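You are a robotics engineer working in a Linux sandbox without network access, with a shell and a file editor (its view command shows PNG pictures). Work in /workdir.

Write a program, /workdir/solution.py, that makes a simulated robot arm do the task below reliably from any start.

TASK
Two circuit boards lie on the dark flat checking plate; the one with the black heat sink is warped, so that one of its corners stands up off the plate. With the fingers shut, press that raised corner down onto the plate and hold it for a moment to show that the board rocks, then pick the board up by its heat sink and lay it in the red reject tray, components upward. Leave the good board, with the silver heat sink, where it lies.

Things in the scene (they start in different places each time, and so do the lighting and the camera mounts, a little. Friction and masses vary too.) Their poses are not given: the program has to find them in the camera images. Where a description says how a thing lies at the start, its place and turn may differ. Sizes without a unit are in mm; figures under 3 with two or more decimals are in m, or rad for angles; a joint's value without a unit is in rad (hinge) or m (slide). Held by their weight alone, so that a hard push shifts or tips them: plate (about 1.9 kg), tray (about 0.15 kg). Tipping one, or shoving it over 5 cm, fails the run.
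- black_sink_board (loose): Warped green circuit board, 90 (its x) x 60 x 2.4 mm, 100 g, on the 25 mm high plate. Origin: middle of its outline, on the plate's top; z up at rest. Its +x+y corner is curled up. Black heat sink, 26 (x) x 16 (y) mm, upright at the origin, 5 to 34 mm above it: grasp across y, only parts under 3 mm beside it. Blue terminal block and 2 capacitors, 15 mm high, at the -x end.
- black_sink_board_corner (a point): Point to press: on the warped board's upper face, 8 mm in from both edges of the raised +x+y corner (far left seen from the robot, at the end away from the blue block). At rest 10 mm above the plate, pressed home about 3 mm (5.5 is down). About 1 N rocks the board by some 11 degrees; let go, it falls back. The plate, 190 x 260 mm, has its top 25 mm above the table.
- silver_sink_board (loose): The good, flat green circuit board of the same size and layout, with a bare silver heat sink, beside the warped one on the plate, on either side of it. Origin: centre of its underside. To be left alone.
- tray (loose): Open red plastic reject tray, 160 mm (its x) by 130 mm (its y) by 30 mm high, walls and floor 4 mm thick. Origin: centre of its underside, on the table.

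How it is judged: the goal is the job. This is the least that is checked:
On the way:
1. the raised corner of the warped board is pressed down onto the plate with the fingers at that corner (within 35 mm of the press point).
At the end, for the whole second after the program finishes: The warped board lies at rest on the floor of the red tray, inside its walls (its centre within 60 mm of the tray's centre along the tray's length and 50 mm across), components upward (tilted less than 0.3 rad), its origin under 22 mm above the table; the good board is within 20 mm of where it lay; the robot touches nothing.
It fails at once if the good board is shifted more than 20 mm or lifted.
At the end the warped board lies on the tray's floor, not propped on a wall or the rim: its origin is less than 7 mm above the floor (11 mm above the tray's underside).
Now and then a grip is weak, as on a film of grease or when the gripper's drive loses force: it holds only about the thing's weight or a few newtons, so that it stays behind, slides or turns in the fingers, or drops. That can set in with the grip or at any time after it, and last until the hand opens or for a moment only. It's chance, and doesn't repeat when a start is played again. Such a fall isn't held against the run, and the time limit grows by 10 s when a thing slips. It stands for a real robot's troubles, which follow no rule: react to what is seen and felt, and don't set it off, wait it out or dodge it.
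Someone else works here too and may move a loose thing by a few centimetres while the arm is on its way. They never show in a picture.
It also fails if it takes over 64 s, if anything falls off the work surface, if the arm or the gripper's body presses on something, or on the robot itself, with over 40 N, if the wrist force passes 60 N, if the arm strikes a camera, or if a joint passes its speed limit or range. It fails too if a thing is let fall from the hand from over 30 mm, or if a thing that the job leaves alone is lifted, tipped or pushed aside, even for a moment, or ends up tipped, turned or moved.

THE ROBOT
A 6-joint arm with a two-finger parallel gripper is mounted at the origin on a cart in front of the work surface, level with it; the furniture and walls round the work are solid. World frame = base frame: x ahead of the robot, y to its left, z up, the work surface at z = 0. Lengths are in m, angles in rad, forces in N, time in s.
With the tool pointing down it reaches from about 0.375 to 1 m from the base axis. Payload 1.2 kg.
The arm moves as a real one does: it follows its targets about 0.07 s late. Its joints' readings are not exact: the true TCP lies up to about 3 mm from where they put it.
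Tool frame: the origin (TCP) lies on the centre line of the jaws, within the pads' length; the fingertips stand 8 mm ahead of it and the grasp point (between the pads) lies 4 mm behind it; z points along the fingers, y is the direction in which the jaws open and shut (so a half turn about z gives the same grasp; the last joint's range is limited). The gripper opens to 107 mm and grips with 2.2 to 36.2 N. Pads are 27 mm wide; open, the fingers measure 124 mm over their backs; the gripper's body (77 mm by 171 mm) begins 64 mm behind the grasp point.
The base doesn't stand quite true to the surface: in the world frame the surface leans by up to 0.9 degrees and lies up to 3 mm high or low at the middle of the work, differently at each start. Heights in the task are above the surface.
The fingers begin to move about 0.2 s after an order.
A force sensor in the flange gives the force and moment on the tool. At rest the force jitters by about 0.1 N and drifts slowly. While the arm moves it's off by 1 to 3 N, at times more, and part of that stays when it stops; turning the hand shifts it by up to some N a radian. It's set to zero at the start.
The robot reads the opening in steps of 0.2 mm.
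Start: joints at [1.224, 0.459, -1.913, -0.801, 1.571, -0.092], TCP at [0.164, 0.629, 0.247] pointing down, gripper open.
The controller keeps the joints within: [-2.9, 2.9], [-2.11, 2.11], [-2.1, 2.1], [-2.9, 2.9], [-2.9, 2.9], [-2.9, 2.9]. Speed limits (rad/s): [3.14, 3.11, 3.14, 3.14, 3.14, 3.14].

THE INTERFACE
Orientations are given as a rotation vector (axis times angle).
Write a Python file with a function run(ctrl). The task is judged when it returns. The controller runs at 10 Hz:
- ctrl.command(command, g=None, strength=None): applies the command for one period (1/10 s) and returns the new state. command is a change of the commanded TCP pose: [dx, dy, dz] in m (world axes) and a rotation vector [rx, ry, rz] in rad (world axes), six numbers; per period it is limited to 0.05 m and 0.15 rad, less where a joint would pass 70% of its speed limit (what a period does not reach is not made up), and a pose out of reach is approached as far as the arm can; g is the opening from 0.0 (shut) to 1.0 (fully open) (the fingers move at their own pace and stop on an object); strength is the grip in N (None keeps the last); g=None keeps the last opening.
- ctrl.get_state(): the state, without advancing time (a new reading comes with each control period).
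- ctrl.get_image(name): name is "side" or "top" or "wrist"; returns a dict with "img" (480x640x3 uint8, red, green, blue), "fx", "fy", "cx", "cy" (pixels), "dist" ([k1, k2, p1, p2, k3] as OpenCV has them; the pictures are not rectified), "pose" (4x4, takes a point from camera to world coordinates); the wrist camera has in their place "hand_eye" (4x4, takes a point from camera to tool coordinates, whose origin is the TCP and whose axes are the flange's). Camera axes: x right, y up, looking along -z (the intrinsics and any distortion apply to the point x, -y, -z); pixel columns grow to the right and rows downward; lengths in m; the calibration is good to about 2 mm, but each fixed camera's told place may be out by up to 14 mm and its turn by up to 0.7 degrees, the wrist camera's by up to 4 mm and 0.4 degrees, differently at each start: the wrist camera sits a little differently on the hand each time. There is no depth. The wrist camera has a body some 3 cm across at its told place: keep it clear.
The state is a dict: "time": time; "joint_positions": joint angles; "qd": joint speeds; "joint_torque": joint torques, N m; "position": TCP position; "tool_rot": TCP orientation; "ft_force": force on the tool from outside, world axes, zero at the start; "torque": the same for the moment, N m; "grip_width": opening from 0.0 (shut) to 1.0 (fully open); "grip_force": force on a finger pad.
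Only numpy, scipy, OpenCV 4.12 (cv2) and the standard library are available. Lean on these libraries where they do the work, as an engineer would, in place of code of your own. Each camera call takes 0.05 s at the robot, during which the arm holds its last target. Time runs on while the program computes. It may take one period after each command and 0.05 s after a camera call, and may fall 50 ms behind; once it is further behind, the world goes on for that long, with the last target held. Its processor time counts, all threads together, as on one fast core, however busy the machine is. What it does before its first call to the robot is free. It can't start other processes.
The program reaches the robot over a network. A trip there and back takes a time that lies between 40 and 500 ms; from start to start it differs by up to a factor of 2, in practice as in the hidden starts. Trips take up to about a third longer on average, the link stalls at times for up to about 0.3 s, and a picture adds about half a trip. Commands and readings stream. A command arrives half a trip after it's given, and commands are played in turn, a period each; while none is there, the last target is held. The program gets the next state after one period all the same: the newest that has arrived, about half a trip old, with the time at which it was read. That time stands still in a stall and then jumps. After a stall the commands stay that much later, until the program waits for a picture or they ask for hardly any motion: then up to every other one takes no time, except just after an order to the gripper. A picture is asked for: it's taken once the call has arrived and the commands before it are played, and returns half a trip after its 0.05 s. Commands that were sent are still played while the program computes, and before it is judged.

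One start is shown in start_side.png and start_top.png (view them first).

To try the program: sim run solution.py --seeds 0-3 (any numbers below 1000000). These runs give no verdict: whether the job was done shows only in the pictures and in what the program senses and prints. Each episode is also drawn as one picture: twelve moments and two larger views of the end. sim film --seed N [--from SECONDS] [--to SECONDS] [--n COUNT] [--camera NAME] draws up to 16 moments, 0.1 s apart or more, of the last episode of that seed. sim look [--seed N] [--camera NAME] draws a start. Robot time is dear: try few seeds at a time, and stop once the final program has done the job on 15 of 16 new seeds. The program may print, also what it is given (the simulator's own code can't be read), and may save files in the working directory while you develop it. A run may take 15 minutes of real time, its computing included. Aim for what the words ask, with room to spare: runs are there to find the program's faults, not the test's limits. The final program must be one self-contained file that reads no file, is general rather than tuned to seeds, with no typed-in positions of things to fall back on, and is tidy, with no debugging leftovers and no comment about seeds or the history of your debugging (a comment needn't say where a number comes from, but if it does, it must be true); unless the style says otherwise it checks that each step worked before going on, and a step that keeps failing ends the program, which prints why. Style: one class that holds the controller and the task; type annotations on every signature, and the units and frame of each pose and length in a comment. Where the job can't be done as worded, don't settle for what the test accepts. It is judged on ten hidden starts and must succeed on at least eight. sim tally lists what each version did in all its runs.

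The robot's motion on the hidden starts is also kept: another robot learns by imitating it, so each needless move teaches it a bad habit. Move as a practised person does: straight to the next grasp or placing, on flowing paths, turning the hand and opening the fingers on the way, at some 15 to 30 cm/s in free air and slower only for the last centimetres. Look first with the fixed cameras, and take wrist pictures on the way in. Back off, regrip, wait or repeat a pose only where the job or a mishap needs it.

View /workdir/start_side.png

View /workdir/start_top.png

```bash
cd /workdir; ls -la; sim --help; sim run --help; sim look --help; sim film --help; nproc; python -V
```

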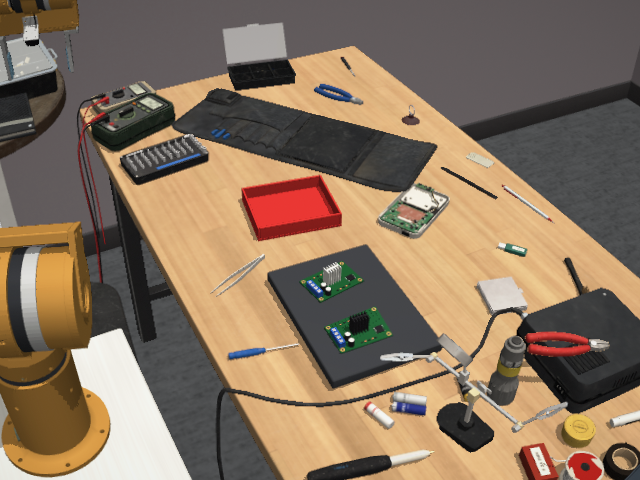

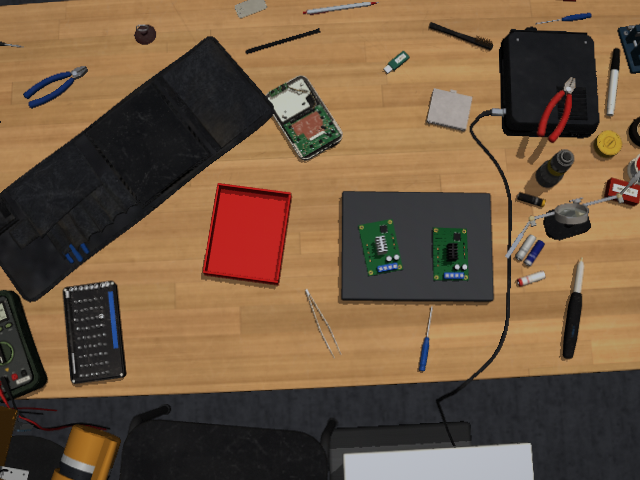

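```text
total 764
drwxr-xr-x  3 agent agent   4096 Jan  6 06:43 .
drwxr-xr-x 23 root  root    4096 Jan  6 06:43 ..
drwxr-xr-x  2 agent agent   4096 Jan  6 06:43 pics
-rw-r--r--  1 agent agent 401156 Jan  1  1970 start_side.png
-rw-r--r--  1 agent agent 367170 Jan  1  1970 start_top.png
usage: sim [-h] {run,look,film,tally} ...

positional arguments:
  {run,look,film,tally}

options:
  -h, --help            show this help message and exit
usage: sim run [-h] [--seeds SEEDS] [--film] program

positional arguments:
  program

options:
  -h, --help     show this help message and exit
  --seeds SEEDS
  --film
usage: sim look [-h] [--seed SEED] [--camera CAMERA]

options:
  -h, --help       show this help message and exit
  --seed SEED
  --camera CAMERA
usage: sim film [-h] [--seed SEED] [--from START] [--to STOP] [--n N]
                [--camera CAMERA]

options:
  -h, --help       show this help message and exit
  --seed SEED
  --from START
  --to STOP
  --n N
  --camera CAMERA
4
Python 3.13.15
```

```bash
cd /workdir; for s in 1 2 3 4 5 6; do sim look --seed $s --camera top; done; sim look --seed 1 --camera wrist; sim look --seed 1;  ls pics; python -c "import matplotlib, PIL"; pip list 2>/dev/null
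```

```text
picture: /workdir/pics/look_1.png
picture: /workdir/pics/look_2.png
picture: /workdir/pics/look_3.png
picture: /workdir/pics/look_4.png
picture: /workdir/pics/look_5.png
picture: /workdir/pics/look_6.png
picture: /workdir/pics/look_7.png
picture: /workdir/pics/look_8.png
look_1.png
look_2.png
look_3.png
look_4.png
look_5.png
look_6.png
look_7.png
look_8.png
Traceback (most recent call last):
  File "<string>", line 1, in <module>
    import matplotlib, PIL
ModuleNotFoundError: No module named 'matplotlib'
```

```bash
cd /workdir; python -c "
import cv2,numpy as np
I=[cv2.imread(f'pics/look_{i}.png') for i in range(1,9)]
print([i.shape for i in I])
I=[cv2.resize(i,(640,480)) for i in I]
cv2.imwrite('m.png',np.vstack([np.hstack(I[i:i+2]) for i in range(0,8,2)]))"
```

View /workdir/m.png

```text
[(480, 640, 3), (480, 640, 3), (480, 640, 3), (480, 640, 3), (480, 640, 3), (480, 640, 3), (480, 640, 3), (480, 640, 3)]
```

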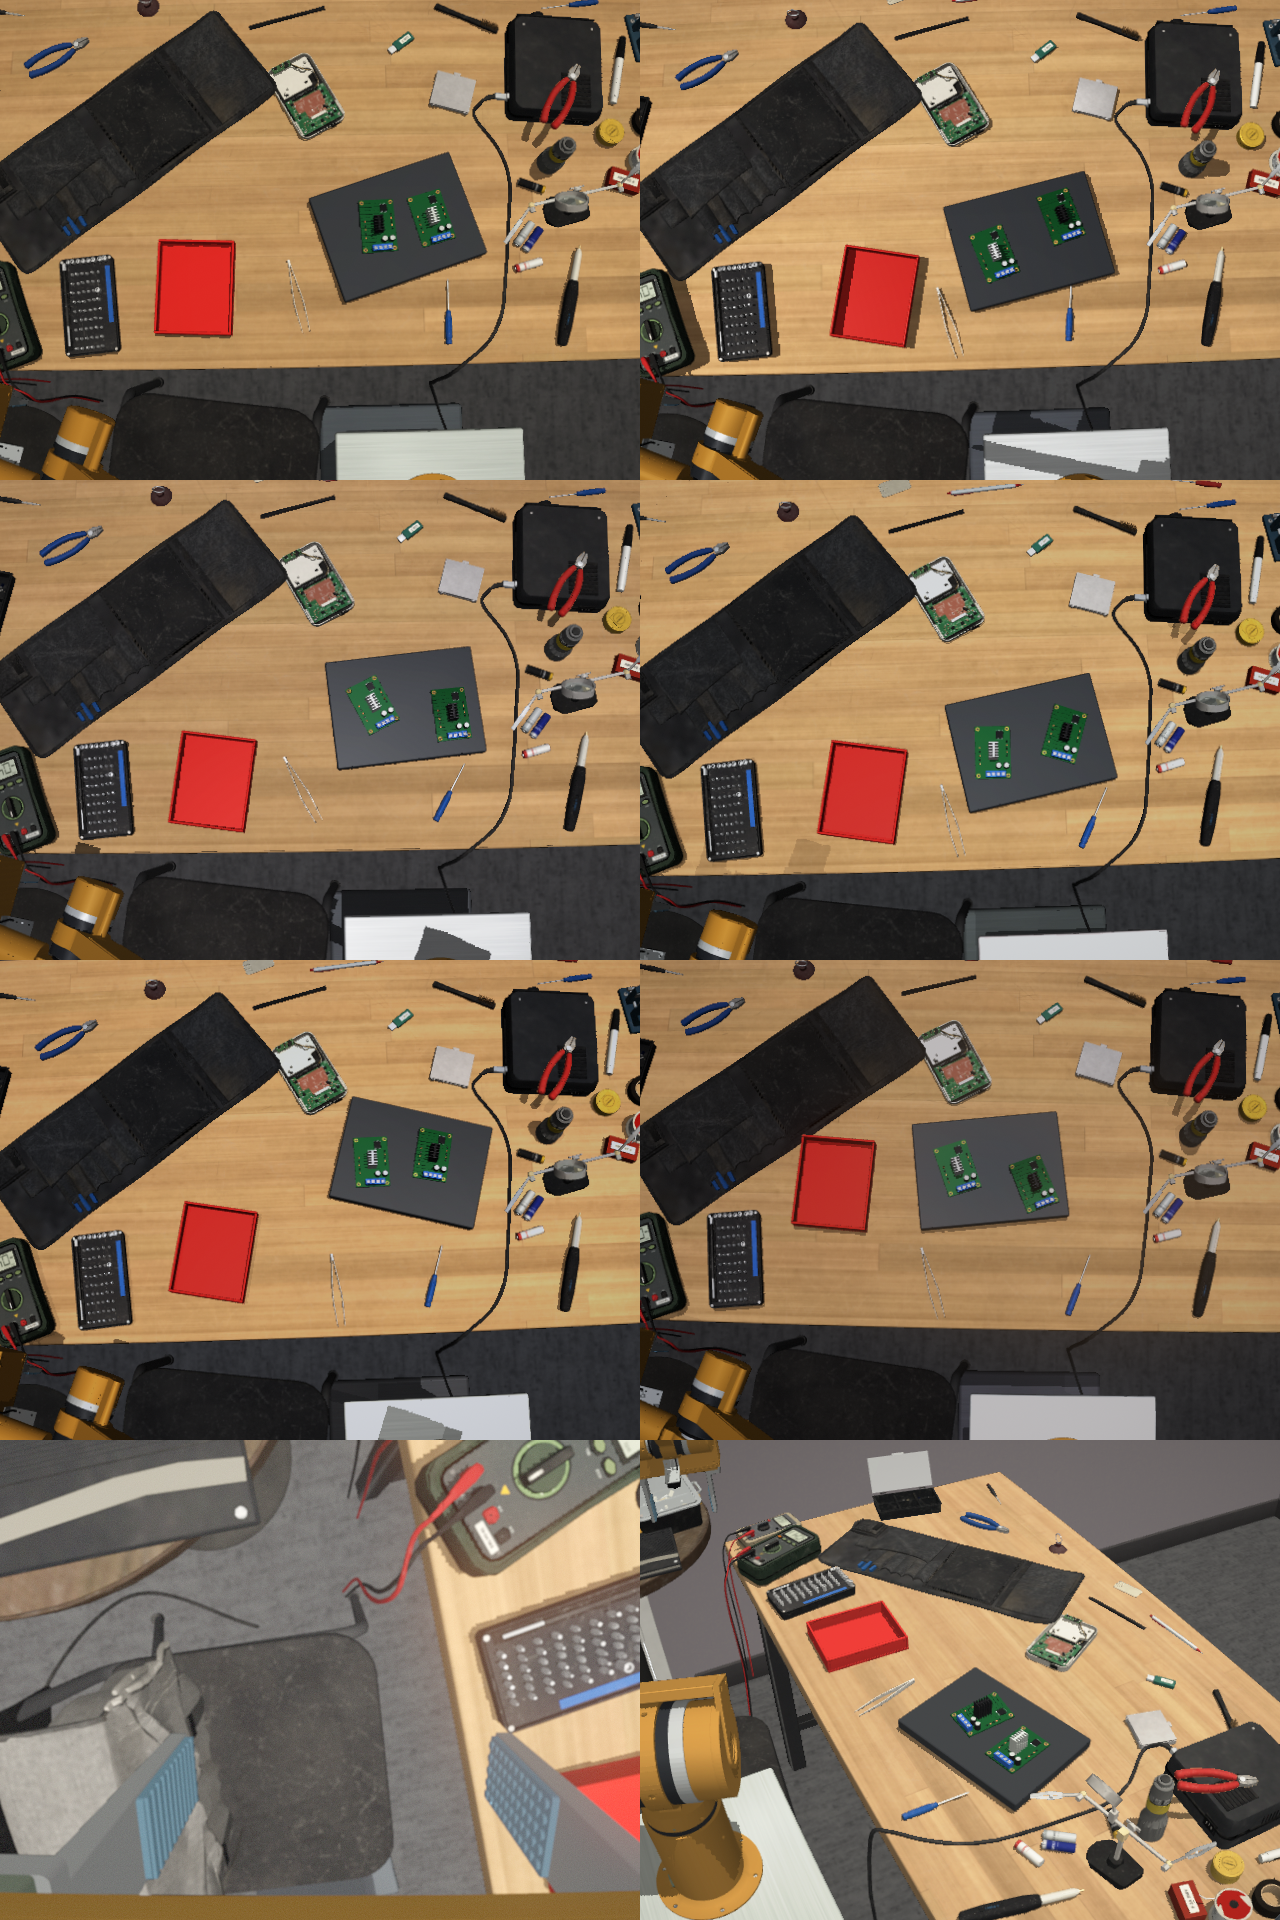

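```bash
cd /workdir; mkdir -p d; cat > probe.py <<'E'
import numpy as np, pickle
from scipy.spatial.transform import Rotation as R
def run(ctrl):
    np.set_printoptions(precision=4,suppress=True)
    s=ctrl.get_state(); print(s)
    out={}
    for n in ['top','side','wrist']:
        im=ctrl.get_image(n); out[n]=im
        print(n,{k:v for k,v in im.items() if k!='img'}, ctrl.get_state()['time'])
    print(R.from_rotvec(s['tool_rot']).as_matrix())
    pickle.dump(out,open('d/probe.pkl','wb'))
E
sim run probe.py --seeds 1
```

```text
seed 1: ran (2.19 s)
  peaks (forces smoothed over 0.04 s; joint_speed as a share of its limit): {'wrist_N': 0.02, 'joint_speed': 0.0}
  printed:
    {'time': 0.0, 'joint_positions': array([ 1.2236,  0.4591, -1.9129, -0.8   ,  1.5708, -0.0924]), 'qd': array([ 0.0001,  0.0001, -0.001 ,  0.0011,  0.0014,  0.0012]), 'joint_torque': array([ -0.2415, -20.7198,   8.9826,  -1.9686,   0.0075,   0.0177]), 'position': array([0.1638, 0.6289, 0.246 ]), 'tool_rot': array([ 2.4852,  1.9208, -0.0016]), 'ft_force': array([0., 0., 0.]), 'torque': array([0.0064, 0.0043, 0.0024]), 'grip_force': 0.0, 'grip_width': 1.000224803297115}
    top {'fx': 785.5308555805319, 'fy': 785.5308555805319, 'cx': 316.21223140889447, 'cy': 242.31210736176735, 'dist': array([-0.1309,  0.    ,  0.    ,  0.    ,  0.    ]), 'pose': array([[-0.0188,  0.9881, -0.1526,  0.2572],
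           [-0.9998, -0.0187,  0.0023,  0.2057],
           [-0.0006,  0.1526,  0.9883,  1.3397],
           [ 0.    ,  0.    ,  0.    ,  1.    ]])} 0.225
    side {'fx': 764.7713409514517, 'fy': 764.7713409514517, 'cx': 303.4449386378046, 'cy': 238.7810463754145, 'dist': array([-0.2159,  0.    ,  0.    ,  0.    ,  0.    ]), 'pose': array([[ 0.8868,  0.3248, -0.3288,  0.0446],
           [-0.4617,  0.5903, -0.6621, -0.7044],
           [-0.0209,  0.7389,  0.6734,  0.9213],
           [ 0.    ,  0.    ,  0.    ,  1.    ]])} 0.4833
    wrist {'fx': 462.26816800684344, 'fy': 462.26816800684344, 'cx': 322.56465466590697, 'cy': 245.59602680824236, 'dist': array([-0.0376,  0.    ,  0.    ,  0.    ,  0.    ]), 'hand_eye': array([[ 0.0013,  0.9658,  0.2594,  0.0722],
           [ 1.    , -0.0011, -0.001 , -0.0094],
           [-0.0007,  0.2594, -0.9658, -0.1502],
           [ 0.    ,  0.    ,  0.    ,  1.    ]])} 0.7583
    [[ 0.252   0.9677 -0.0004]
     [ 0.9677 -0.252  -0.0011]
     [-0.0012 -0.0001 -1.    ]]
1 run
```

```bash
cd /workdir; cat > t.py <<'E'
import pickle,cv2,numpy as np
o=pickle.load(open('d/probe.pkl','rb'))
a=o['top']['img'][170:280,340:470,::-1]; b=o['side']['img'][230:350,310:430,::-1]
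cv2.imwrite('m.png',np.hstack([cv2.resize(a,(780,660),interpolation=cv2.INTER_CUBIC),cv2.resize(b,(660,660),interpolation=cv2.INTER_CUBIC)]))
for n in ['top']:
    im=o[n];K=np.array([[im['fx'],0,im['cx']],[0,im['fy'],im['cy']],[0,0,1]])
    for px,z in [((378,226),.03),((432,215),.03),((195,288),.01)]:
        u=cv2.undistortPoints(np.array([[px]],float),K,im['dist'])[0,0]
        d=im['pose'][:3,:3]@[u[0],-u[1],-1];c=im['pose'][:3,3]
        print(c+d*(z-c[2])/d[2])
E
python t.py
```

View /workdir/m.png

```text
[0.48531123 0.09749349 0.03      ]
[0.50262018 0.00483772 0.03      ]
[0.38756896 0.41057846 0.01      ]
```

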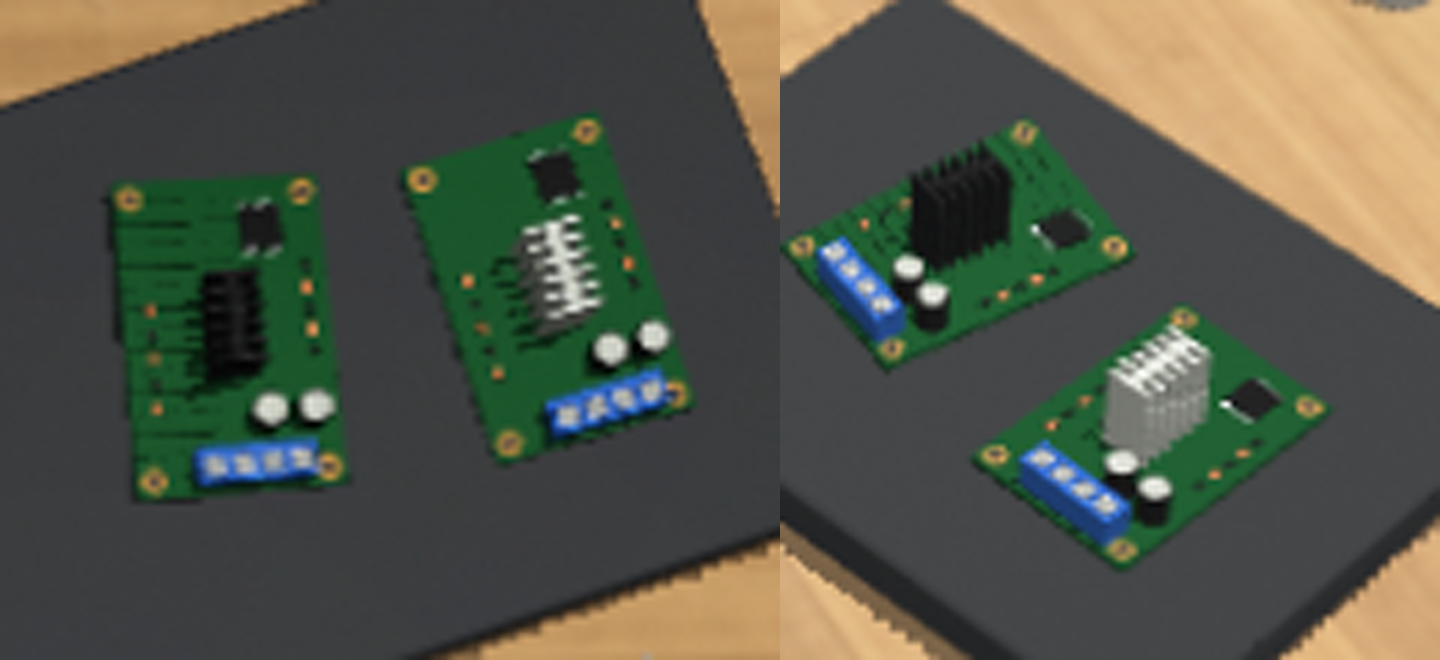

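```bash
cd /workdir; cat > probe.py <<'E'
import numpy as np, pickle
from scipy.spatial.transform import Rotation as R
def down(y): return R.from_euler('z',y)*R.from_euler('x',np.pi)
def run(ctrl):
    np.set_printoptions(precision=4,suppress=True)
    s=ctrl.get_state(); P=[s['position'].copy(),R.from_rotvec(s['tool_rot'])]
    log=[];pics=[]
    def go(p,yaw,g=None,v=.25,w=4):
        p=np.array(p);p0,r0=P[0].copy(),P[1];rv=(down(yaw)*r0.inv()).as_rotvec()
        n=max(3,int(np.ceil(15*max(np.linalg.norm(p-p0)/v,np.linalg.norm(rv)/1))))
        for i in range(1,n+1+w):
            t=min(1,i/n);a=3*t*t-2*t**3
            q=p0+a*(p-p0);r=R.from_rotvec(a*rv)*r0
            s=ctrl.command(np.r_[q-P[0],(r*P[1].inv()).as_rotvec()],g=g);P[:]=q,r
            log.append((q,s))
    def pic(n='wrist'):
        im=ctrl.get_image(n);pics.append((n,im,ctrl.get_state()));print(n,ctrl.get_state()['time'],ctrl.get_state()['position']-P[0],ctrl.get_state()['grip_width'])
    pic();pic('top')
    go([.485,.097,.17],0);pic()
    go([.485,.097,.10],0);pic()
    go([.485,.097,.08],0,g=.4,w=8);pic()
    go([.50,.11,.10],0,g=0,w=10);pic();pic('side');pic('top')
    go([.46,.097,.10],0);pic()
    go([.485,.097,.11],1.2,g=1);pic()
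    go([.485,.097,.11],-1.2,g=1);pic()
    go([.39,.41,.12],0,g=.15);pic();pic('top');pic('side')
    pickle.dump((log,pics),open('d/probe2.pkl','wb'))
E
sim run probe.py --seeds 1; python -c "
import pickle,cv2,numpy as np
l,p=pickle.load(open('d/probe2.pkl','rb'))
I=[x[1]['img'][:,:,::-1] for x in p[2:]]
cv2.imwrite('m.png',np.vstack([np.hstack(I[i:i+3]) for i in range(0,12,3)]))
np.set_printoptions(precision=4,suppress=True,linewidth=150)
for q,s in l[:95]: print(round(s['time'],3),q,s['position']-q,s['ft_force'],round(s['grip_width'],3))
"
```

View /workdir/m.png

```text
seed 1: ran (22.89 s, 0.07 s of it while the program computed)
  peaks (forces smoothed over 0.04 s; joint_speed as a share of its limit): {'wrist_N': 5.01, 'joint_speed': 0.31}
  printed:
    wrist 0.225 [0. 0. 0.] 1.000224803297115
    top 0.4833 [0. 0. 0.] 1.000224803297115
    wrist 5.0667 [0.0607 0.0844 0.0486] 1.000224803297115
    wrist 6.2917 [0.0735 0.0883 0.0539] 1.000224803297115
    wrist 7.7667 [0.0768 0.0894 0.0537] 0.39973772948669917
    wrist 9.4083 [0.0751 0.089  0.0527] 0.0035219183214687147
    side 9.75 [0.0751 0.089  0.0527] 0.0035219183214687147
    top 10.0417 [0.0751 0.089  0.0527] 0.0035219183214687147
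    wrist 11.0333 [0.0914 0.0943 0.0577] 0.0035219183214687147
    wrist 13.6167 [0.0893 0.0939 0.0564] 1.000224803297115
    wrist 18.0417 [0.0897 0.094  0.0567] 1.000224803297115
    wrist 20.8 [0.0896 0.094  0.0568] 0.14968152866242038
    top 21.1417 [0.0897 0.094  0.0568] 0.14968152866242038
    side 21.4417 [0.0897 0.094  0.0567] 0.14968152866242038
seed 1 drawn, picture: /workdir/pics/film_2_1.png
1 run
0.6 [0.1644 0.6278 0.2458] [-0.0007  0.0011  0.0002] [-0.036  -0.1614  0.1138] 1.0
0.717 [0.1664 0.6246 0.2454] [-0.0026  0.0043  0.0006] [-0.1032 -0.0508  0.1015] 1.0
0.767 [0.1695 0.6195 0.2447] [-0.0057  0.0094  0.0014] [0.0817 0.3053 0.0482] 1.0
0.908 [0.1737 0.6124 0.2437] [-0.0085  0.0141  0.0018] [ 0.1576  1.6501 -0.1038] 1.0
1.008 [0.179  0.6037 0.2424] [-0.0119  0.0199  0.0029] [-0.8739  0.4632  0.6389] 1.0
1.125 [0.1853 0.5933 0.2409] [-0.0142  0.0235  0.0035] [ 0.5654  0.8903 -0.4536] 1.0
1.208 [0.1925 0.5814 0.2392] [-0.0174  0.029   0.0045] [-0.0211  0.7325 -0.3975] 1.0
1.317 [0.2005 0.5681 0.2373] [-0.0193  0.0322  0.0051] [-0.2897  0.3569  1.39  ] 1.0
1.417 [0.2093 0.5535 0.2352] [-0.0214  0.0358  0.0057] [ 0.3069  0.5526 -0.3906] 1.0
1.5 [0.2188 0.5378 0.233 ] [-0.0248  0.0413  0.0064] [-0.453   0.1523 -0.3035] 1.0
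1.608 [0.229  0.521  0.2306] [-0.026   0.0434  0.0067] [-1.1625  2.1319 -1.1498] 1.0
1.725 [0.2397 0.5033 0.2281] [-0.026  0.044  0.007] [-1.4627 -0.0152 -0.1357] 1.0
1.817 [0.2508 0.4847 0.2254] [-0.0258  0.053   0.0108] [-1.435   0.2561  0.4893] 1.0
1.9 [0.2625 0.4655 0.2227] [-0.0256  0.0651  0.015 ] [-0.127  -0.1104  0.7371] 1.0
2.017 [0.2744 0.4457 0.2198] [-0.0203  0.0735  0.0189] [-1.7977  0.2609 -0.8047] 1.0
2.125 [0.2867 0.4254 0.2169] [-0.0156  0.082   0.0232] [-2.165   0.7969  0.2051] 1.0
2.183 [0.2991 0.4048 0.214 ] [-0.0187  0.0958  0.0269] [-1.147   0.6112 -0.5963] 1.0
2.267 [0.3117 0.3839 0.211 ] [-0.0175  0.1064  0.0309] [-0.959  -0.2709  0.7117] 1.0
2.417 [0.3244 0.3629 0.208 ] [-0.0048  0.1072  0.0353] [-2.1149 -1.1951  1.3183] 1.0
2.508 [0.3371 0.342  0.205 ] [-0.0018  0.1149  0.0389] [-2.9188  1.2963  0.4499] 1.0
2.617 [0.3497 0.3211 0.202 ] [0.0042 0.1191 0.0423] [-1.1288  0.2712  1.5853] 1.0
2.717 [0.3621 0.3005 0.1991] [0.0088 0.1235 0.0454] [-2.2881 -0.8129  0.26  ] 1.0
2.825 [0.3744 0.2802 0.1962] [0.0146 0.1255 0.048 ] [-2.9079 -0.4251  0.9002] 1.0
2.917 [0.3863 0.2604 0.1933] [0.0175 0.1294 0.0504] [-3.7869 -0.9805 -0.4708] 1.0
3.0 [0.3979 0.2412 0.1906] [0.0191 0.1339 0.0528] [-4.4009 -0.6082 -0.1331] 1.0
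3.117 [0.4091 0.2226 0.188 ] [0.0237 0.1336 0.0548] [-2.4289  0.1102  0.5188] 1.0
3.225 [0.4198 0.2049 0.1854] [0.0275 0.1329 0.0559] [-2.3924  0.6077 -0.7223] 1.0
3.308 [0.43   0.1881 0.183 ] [0.0285 0.1345 0.0567] [-4.4688  1.1137 -0.2595] 1.0
3.417 [0.4395 0.1724 0.1808] [0.0326 0.1311 0.0569] [-2.6426  0.8413  0.9719] 1.0
3.508 [0.4483 0.1578 0.1787] [0.0344 0.1299 0.0571] [-5.2688  0.8369  0.4496] 1.0
3.608 [0.4563 0.1445 0.1768] [0.0369 0.1266 0.0568] [-4.1672  0.4378 -1.3306] 1.0
3.725 [0.4635 0.1326 0.1751] [0.0405 0.1203 0.0558] [-3.4486  1.2114 -0.8675] 1.0
3.808 [0.4698 0.1222 0.1736] [0.0409 0.1185 0.0551] [-4.9091  0.3057 -0.0396] 1.0
3.917 [0.4751 0.1134 0.1723] [0.0429 0.1127 0.0531] [-5.4162  0.9003 -0.7192] 1.0
4.008 [0.4793 0.1064 0.1713] [0.0439 0.1088 0.0514] [-5.7185  1.1206 -0.9196] 1.0
4.117 [0.4824 0.1013 0.1706] [0.0479 0.1032 0.0507] [-4.054  -0.0564  0.8592] 1.0
4.208 [0.4843 0.0981 0.1702] [0.0512 0.0988 0.0503] [-4.5073 -0.1957 -0.5494] 1.0
4.308 [0.485 0.097 0.17 ] [0.0549 0.0931 0.0496] [-4.1932  0.4667 -0.28  ] 1.0
4.425 [0.485 0.097 0.17 ] [0.0584 0.0876 0.0489] [-5.3376 -0.7662  0.4308] 1.0
4.508 [0.485 0.097 0.17 ] [0.0599 0.0853 0.0486] [-4.848  -0.0832 -0.0674] 1.0
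4.617 [0.485 0.097 0.17 ] [0.0606 0.0843 0.0485] [-5.2058  0.3665  0.1288] 1.0
4.692 [0.485 0.097 0.17 ] [0.0606 0.0843 0.0486] [-5.5012  0.442   0.166 ] 1.0
5.183 [0.485  0.097  0.1627] [0.0607 0.0844 0.0559] [-5.4348  0.6709  0.5943] 1.0
5.275 [0.485  0.097  0.1454] [0.0607 0.0844 0.0733] [-5.0523  0.5908  0.7436] 1.0
5.375 [0.485  0.097  0.1246] [0.0619 0.0846 0.0919] [-5.3491  0.3132  0.6409] 1.0
5.458 [0.485  0.097  0.1073] [0.0625 0.0848 0.1002] [-5.0039  0.5158  1.3014] 1.0
5.55 [0.485 0.097 0.1  ] [0.0647 0.0853 0.0919] [-4.2809  0.4011  1.3602] 1.0
5.683 [0.485 0.097 0.1  ] [0.0704 0.087  0.0665] [-4.9345  1.0014 -0.2482] 1.0
5.775 [0.485 0.097 0.1  ] [0.072  0.0876 0.0537] [-5.2689  0.9296 -0.6911] 1.0
5.825 [0.485 0.097 0.1  ] [0.0726 0.0878 0.0507] [-4.9341  0.1557 -0.678 ] 1.0
5.958 [0.485 0.097 0.1  ] [0.0733 0.0881 0.0522] [-5.9949  0.757   0.1373] 1.0
6.408 [0.485  0.097  0.0948] [0.0735 0.0883 0.059 ] [-5.6008  0.5024  0.4903] 1.0
6.508 [0.485  0.097  0.0852] [0.0734 0.0883 0.0683] [-4.6908  0.4189  0.3718] 1.0
6.617 [0.485 0.097 0.08 ] [0.0742 0.0885 0.0714] [-5.0537  0.7916  0.5808] 1.0
6.717 [0.485 0.097 0.08 ] [0.0756 0.089  0.0639] [-5.7772 -0.6673  0.9327] 0.986
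6.808 [0.485 0.097 0.08 ] [0.0759 0.0891 0.0553] [-4.4203  1.4934 -0.544 ] 0.849
6.917 [0.485 0.097 0.08 ] [0.0762 0.0892 0.0513] [-5.0873  0.8923 -0.508 ] 0.643
7.0 [0.485 0.097 0.08 ] [0.0765 0.0893 0.052 ] [-4.2799  0.7419  0.5017] 0.481
7.1 [0.485 0.097 0.08 ] [0.0767 0.0894 0.0532] [-4.9764  0.123   0.2519] 0.41
7.217 [0.485 0.097 0.08 ] [0.0768 0.0894 0.0537] [-5.1139  0.579   0.406 ] 0.401
7.317 [0.485 0.097 0.08 ] [0.0768 0.0894 0.0537] [-5.1458 -0.0141  0.5502] 0.4
7.417 [0.485 0.097 0.08 ] [0.0768 0.0894 0.0537] [-5.4985 -0.0265  0.0487] 0.4
7.867 [0.4889 0.1004 0.0852] [0.0729 0.086  0.0485] [-5.2236  0.0851  0.5101] 0.4
7.917 [0.4961 0.1066 0.0948] [0.0657 0.0798 0.0388] [-5.4252  0.0534  0.212 ] 0.4
8.058 [0.5  0.11 0.1 ] [0.0591 0.077  0.0333] [-5.9275  1.7305  0.406 ] 0.4
8.175 [0.5  0.11 0.1 ] [0.0547 0.08   0.0357] [-5.6454  0.2188 -0.1764] 0.368
8.267 [0.5  0.11 0.1 ] [0.0617 0.085  0.0439] [-6.1852  0.2937  0.1109] 0.218
8.358 [0.5  0.11 0.1 ] [0.0684 0.0878 0.0496] [-5.2224  0.0038  0.7484] 0.053
8.45 [0.5  0.11 0.1 ] [0.0703 0.0882 0.0507] [-5.0966  0.9132 -0.4049] 0.007
8.533 [0.5  0.11 0.1 ] [0.0717 0.0886 0.0514] [-5.7858  0.681   0.4242] 0.004
8.658 [0.5  0.11 0.1 ] [0.0733 0.0889 0.0519] [-5.8008  0.6156  0.1844] 0.004
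8.733 [0.5  0.11 0.1 ] [0.0738 0.089  0.0521] [-5.1931  0.5484  0.0408] 0.004
8.867 [0.5  0.11 0.1 ] [0.0745 0.089  0.0524] [-5.8943  0.6998  0.8834] 0.004
8.967 [0.5  0.11 0.1 ] [0.0747 0.089  0.0525] [-5.678   0.6381  0.5024] 0.004
9.067 [0.5  0.11 0.1 ] [0.0749 0.089  0.0526] [-5.7353  0.8691  0.316 ] 0.004
10.15 [0.4896 0.1066 0.1   ] [0.0855 0.0924 0.0527] [-5.5319  0.7242  0.5111] 0.004
10.233 [0.4704 0.1004 0.1   ] [0.1048 0.0986 0.0527] [-5.6606  0.5198  0.7045] 0.004
10.3 [0.46  0.097 0.1  ] [0.1138 0.1015 0.0523] [-2.9711  0.6337  0.4182] 0.004
10.417 [0.46  0.097 0.1  ] [0.1    0.0972 0.0512] [-4.9823  0.8895 -0.49  ] 0.004
10.492 [0.46  0.097 0.1  ] [0.0923 0.0948 0.0538] [1.8902 3.215  4.1265] 0.004
10.633 [0.46  0.097 0.1  ] [0.0918 0.0945 0.0591] [-4.5776  0.6589 -0.2962] 0.004
10.742 [0.46  0.097 0.1  ] [0.0916 0.0944 0.0585] [-4.1803  0.3205 -0.0781] 0.004
11.142 [0.4602 0.097  0.1001] [0.0911 0.0943 0.0576] [-3.9871  0.6804  0.0264] 0.004
11.242 [0.4609 0.097  0.1003] [0.0905 0.0943 0.0573] [-4.2769  0.7758 -0.298 ] 0.004
11.342 [0.4619 0.097  0.1007] [0.0894 0.0942 0.0569] [-4.4221  0.9261  0.1177] 0.004
11.45 [0.4632 0.097  0.1013] [0.0879 0.0937 0.0561] [-4.2686 -0.0636  0.2667] 0.026
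11.533 [0.4647 0.097  0.1019] [0.0859 0.0935 0.0551] [-4.2402 -0.5224  0.3753] 0.155
11.65 [0.4665 0.097  0.1026] [0.0836 0.0932 0.0539] [-4.3642 -0.4063  0.2268] 0.379
11.725 [0.4684 0.097  0.1034] [0.0813 0.0929 0.0527] [-4.3588 -0.3296  0.2844] 0.525
11.85 [0.4704 0.097  0.1042] [0.0785 0.0923 0.0511] [-4.5475 -0.663   1.5428] 0.771
11.942 [0.4725 0.097  0.105 ] [0.0775 0.0921 0.0505] [-3.3788 -0.8232  0.8782] 0.942
12.042 [0.4746 0.097  0.1058] [0.0774 0.0922 0.0505] [-2.6047 -0.3681  0.5755] 0.993
12.142 [0.4766 0.097  0.1066] [0.0772 0.0921 0.0503] [-2.9386  0.3767 -0.2982] 0.998
12.258 [0.4785 0.097  0.1074] [0.0777 0.0921 0.0505] [-2.6837  0.349   0.5067] 1.0
12.325 [0.4803 0.097  0.1081] [0.0773 0.0921 0.0503] [-1.5811 -1.0532 -0.1574] 1.0
```

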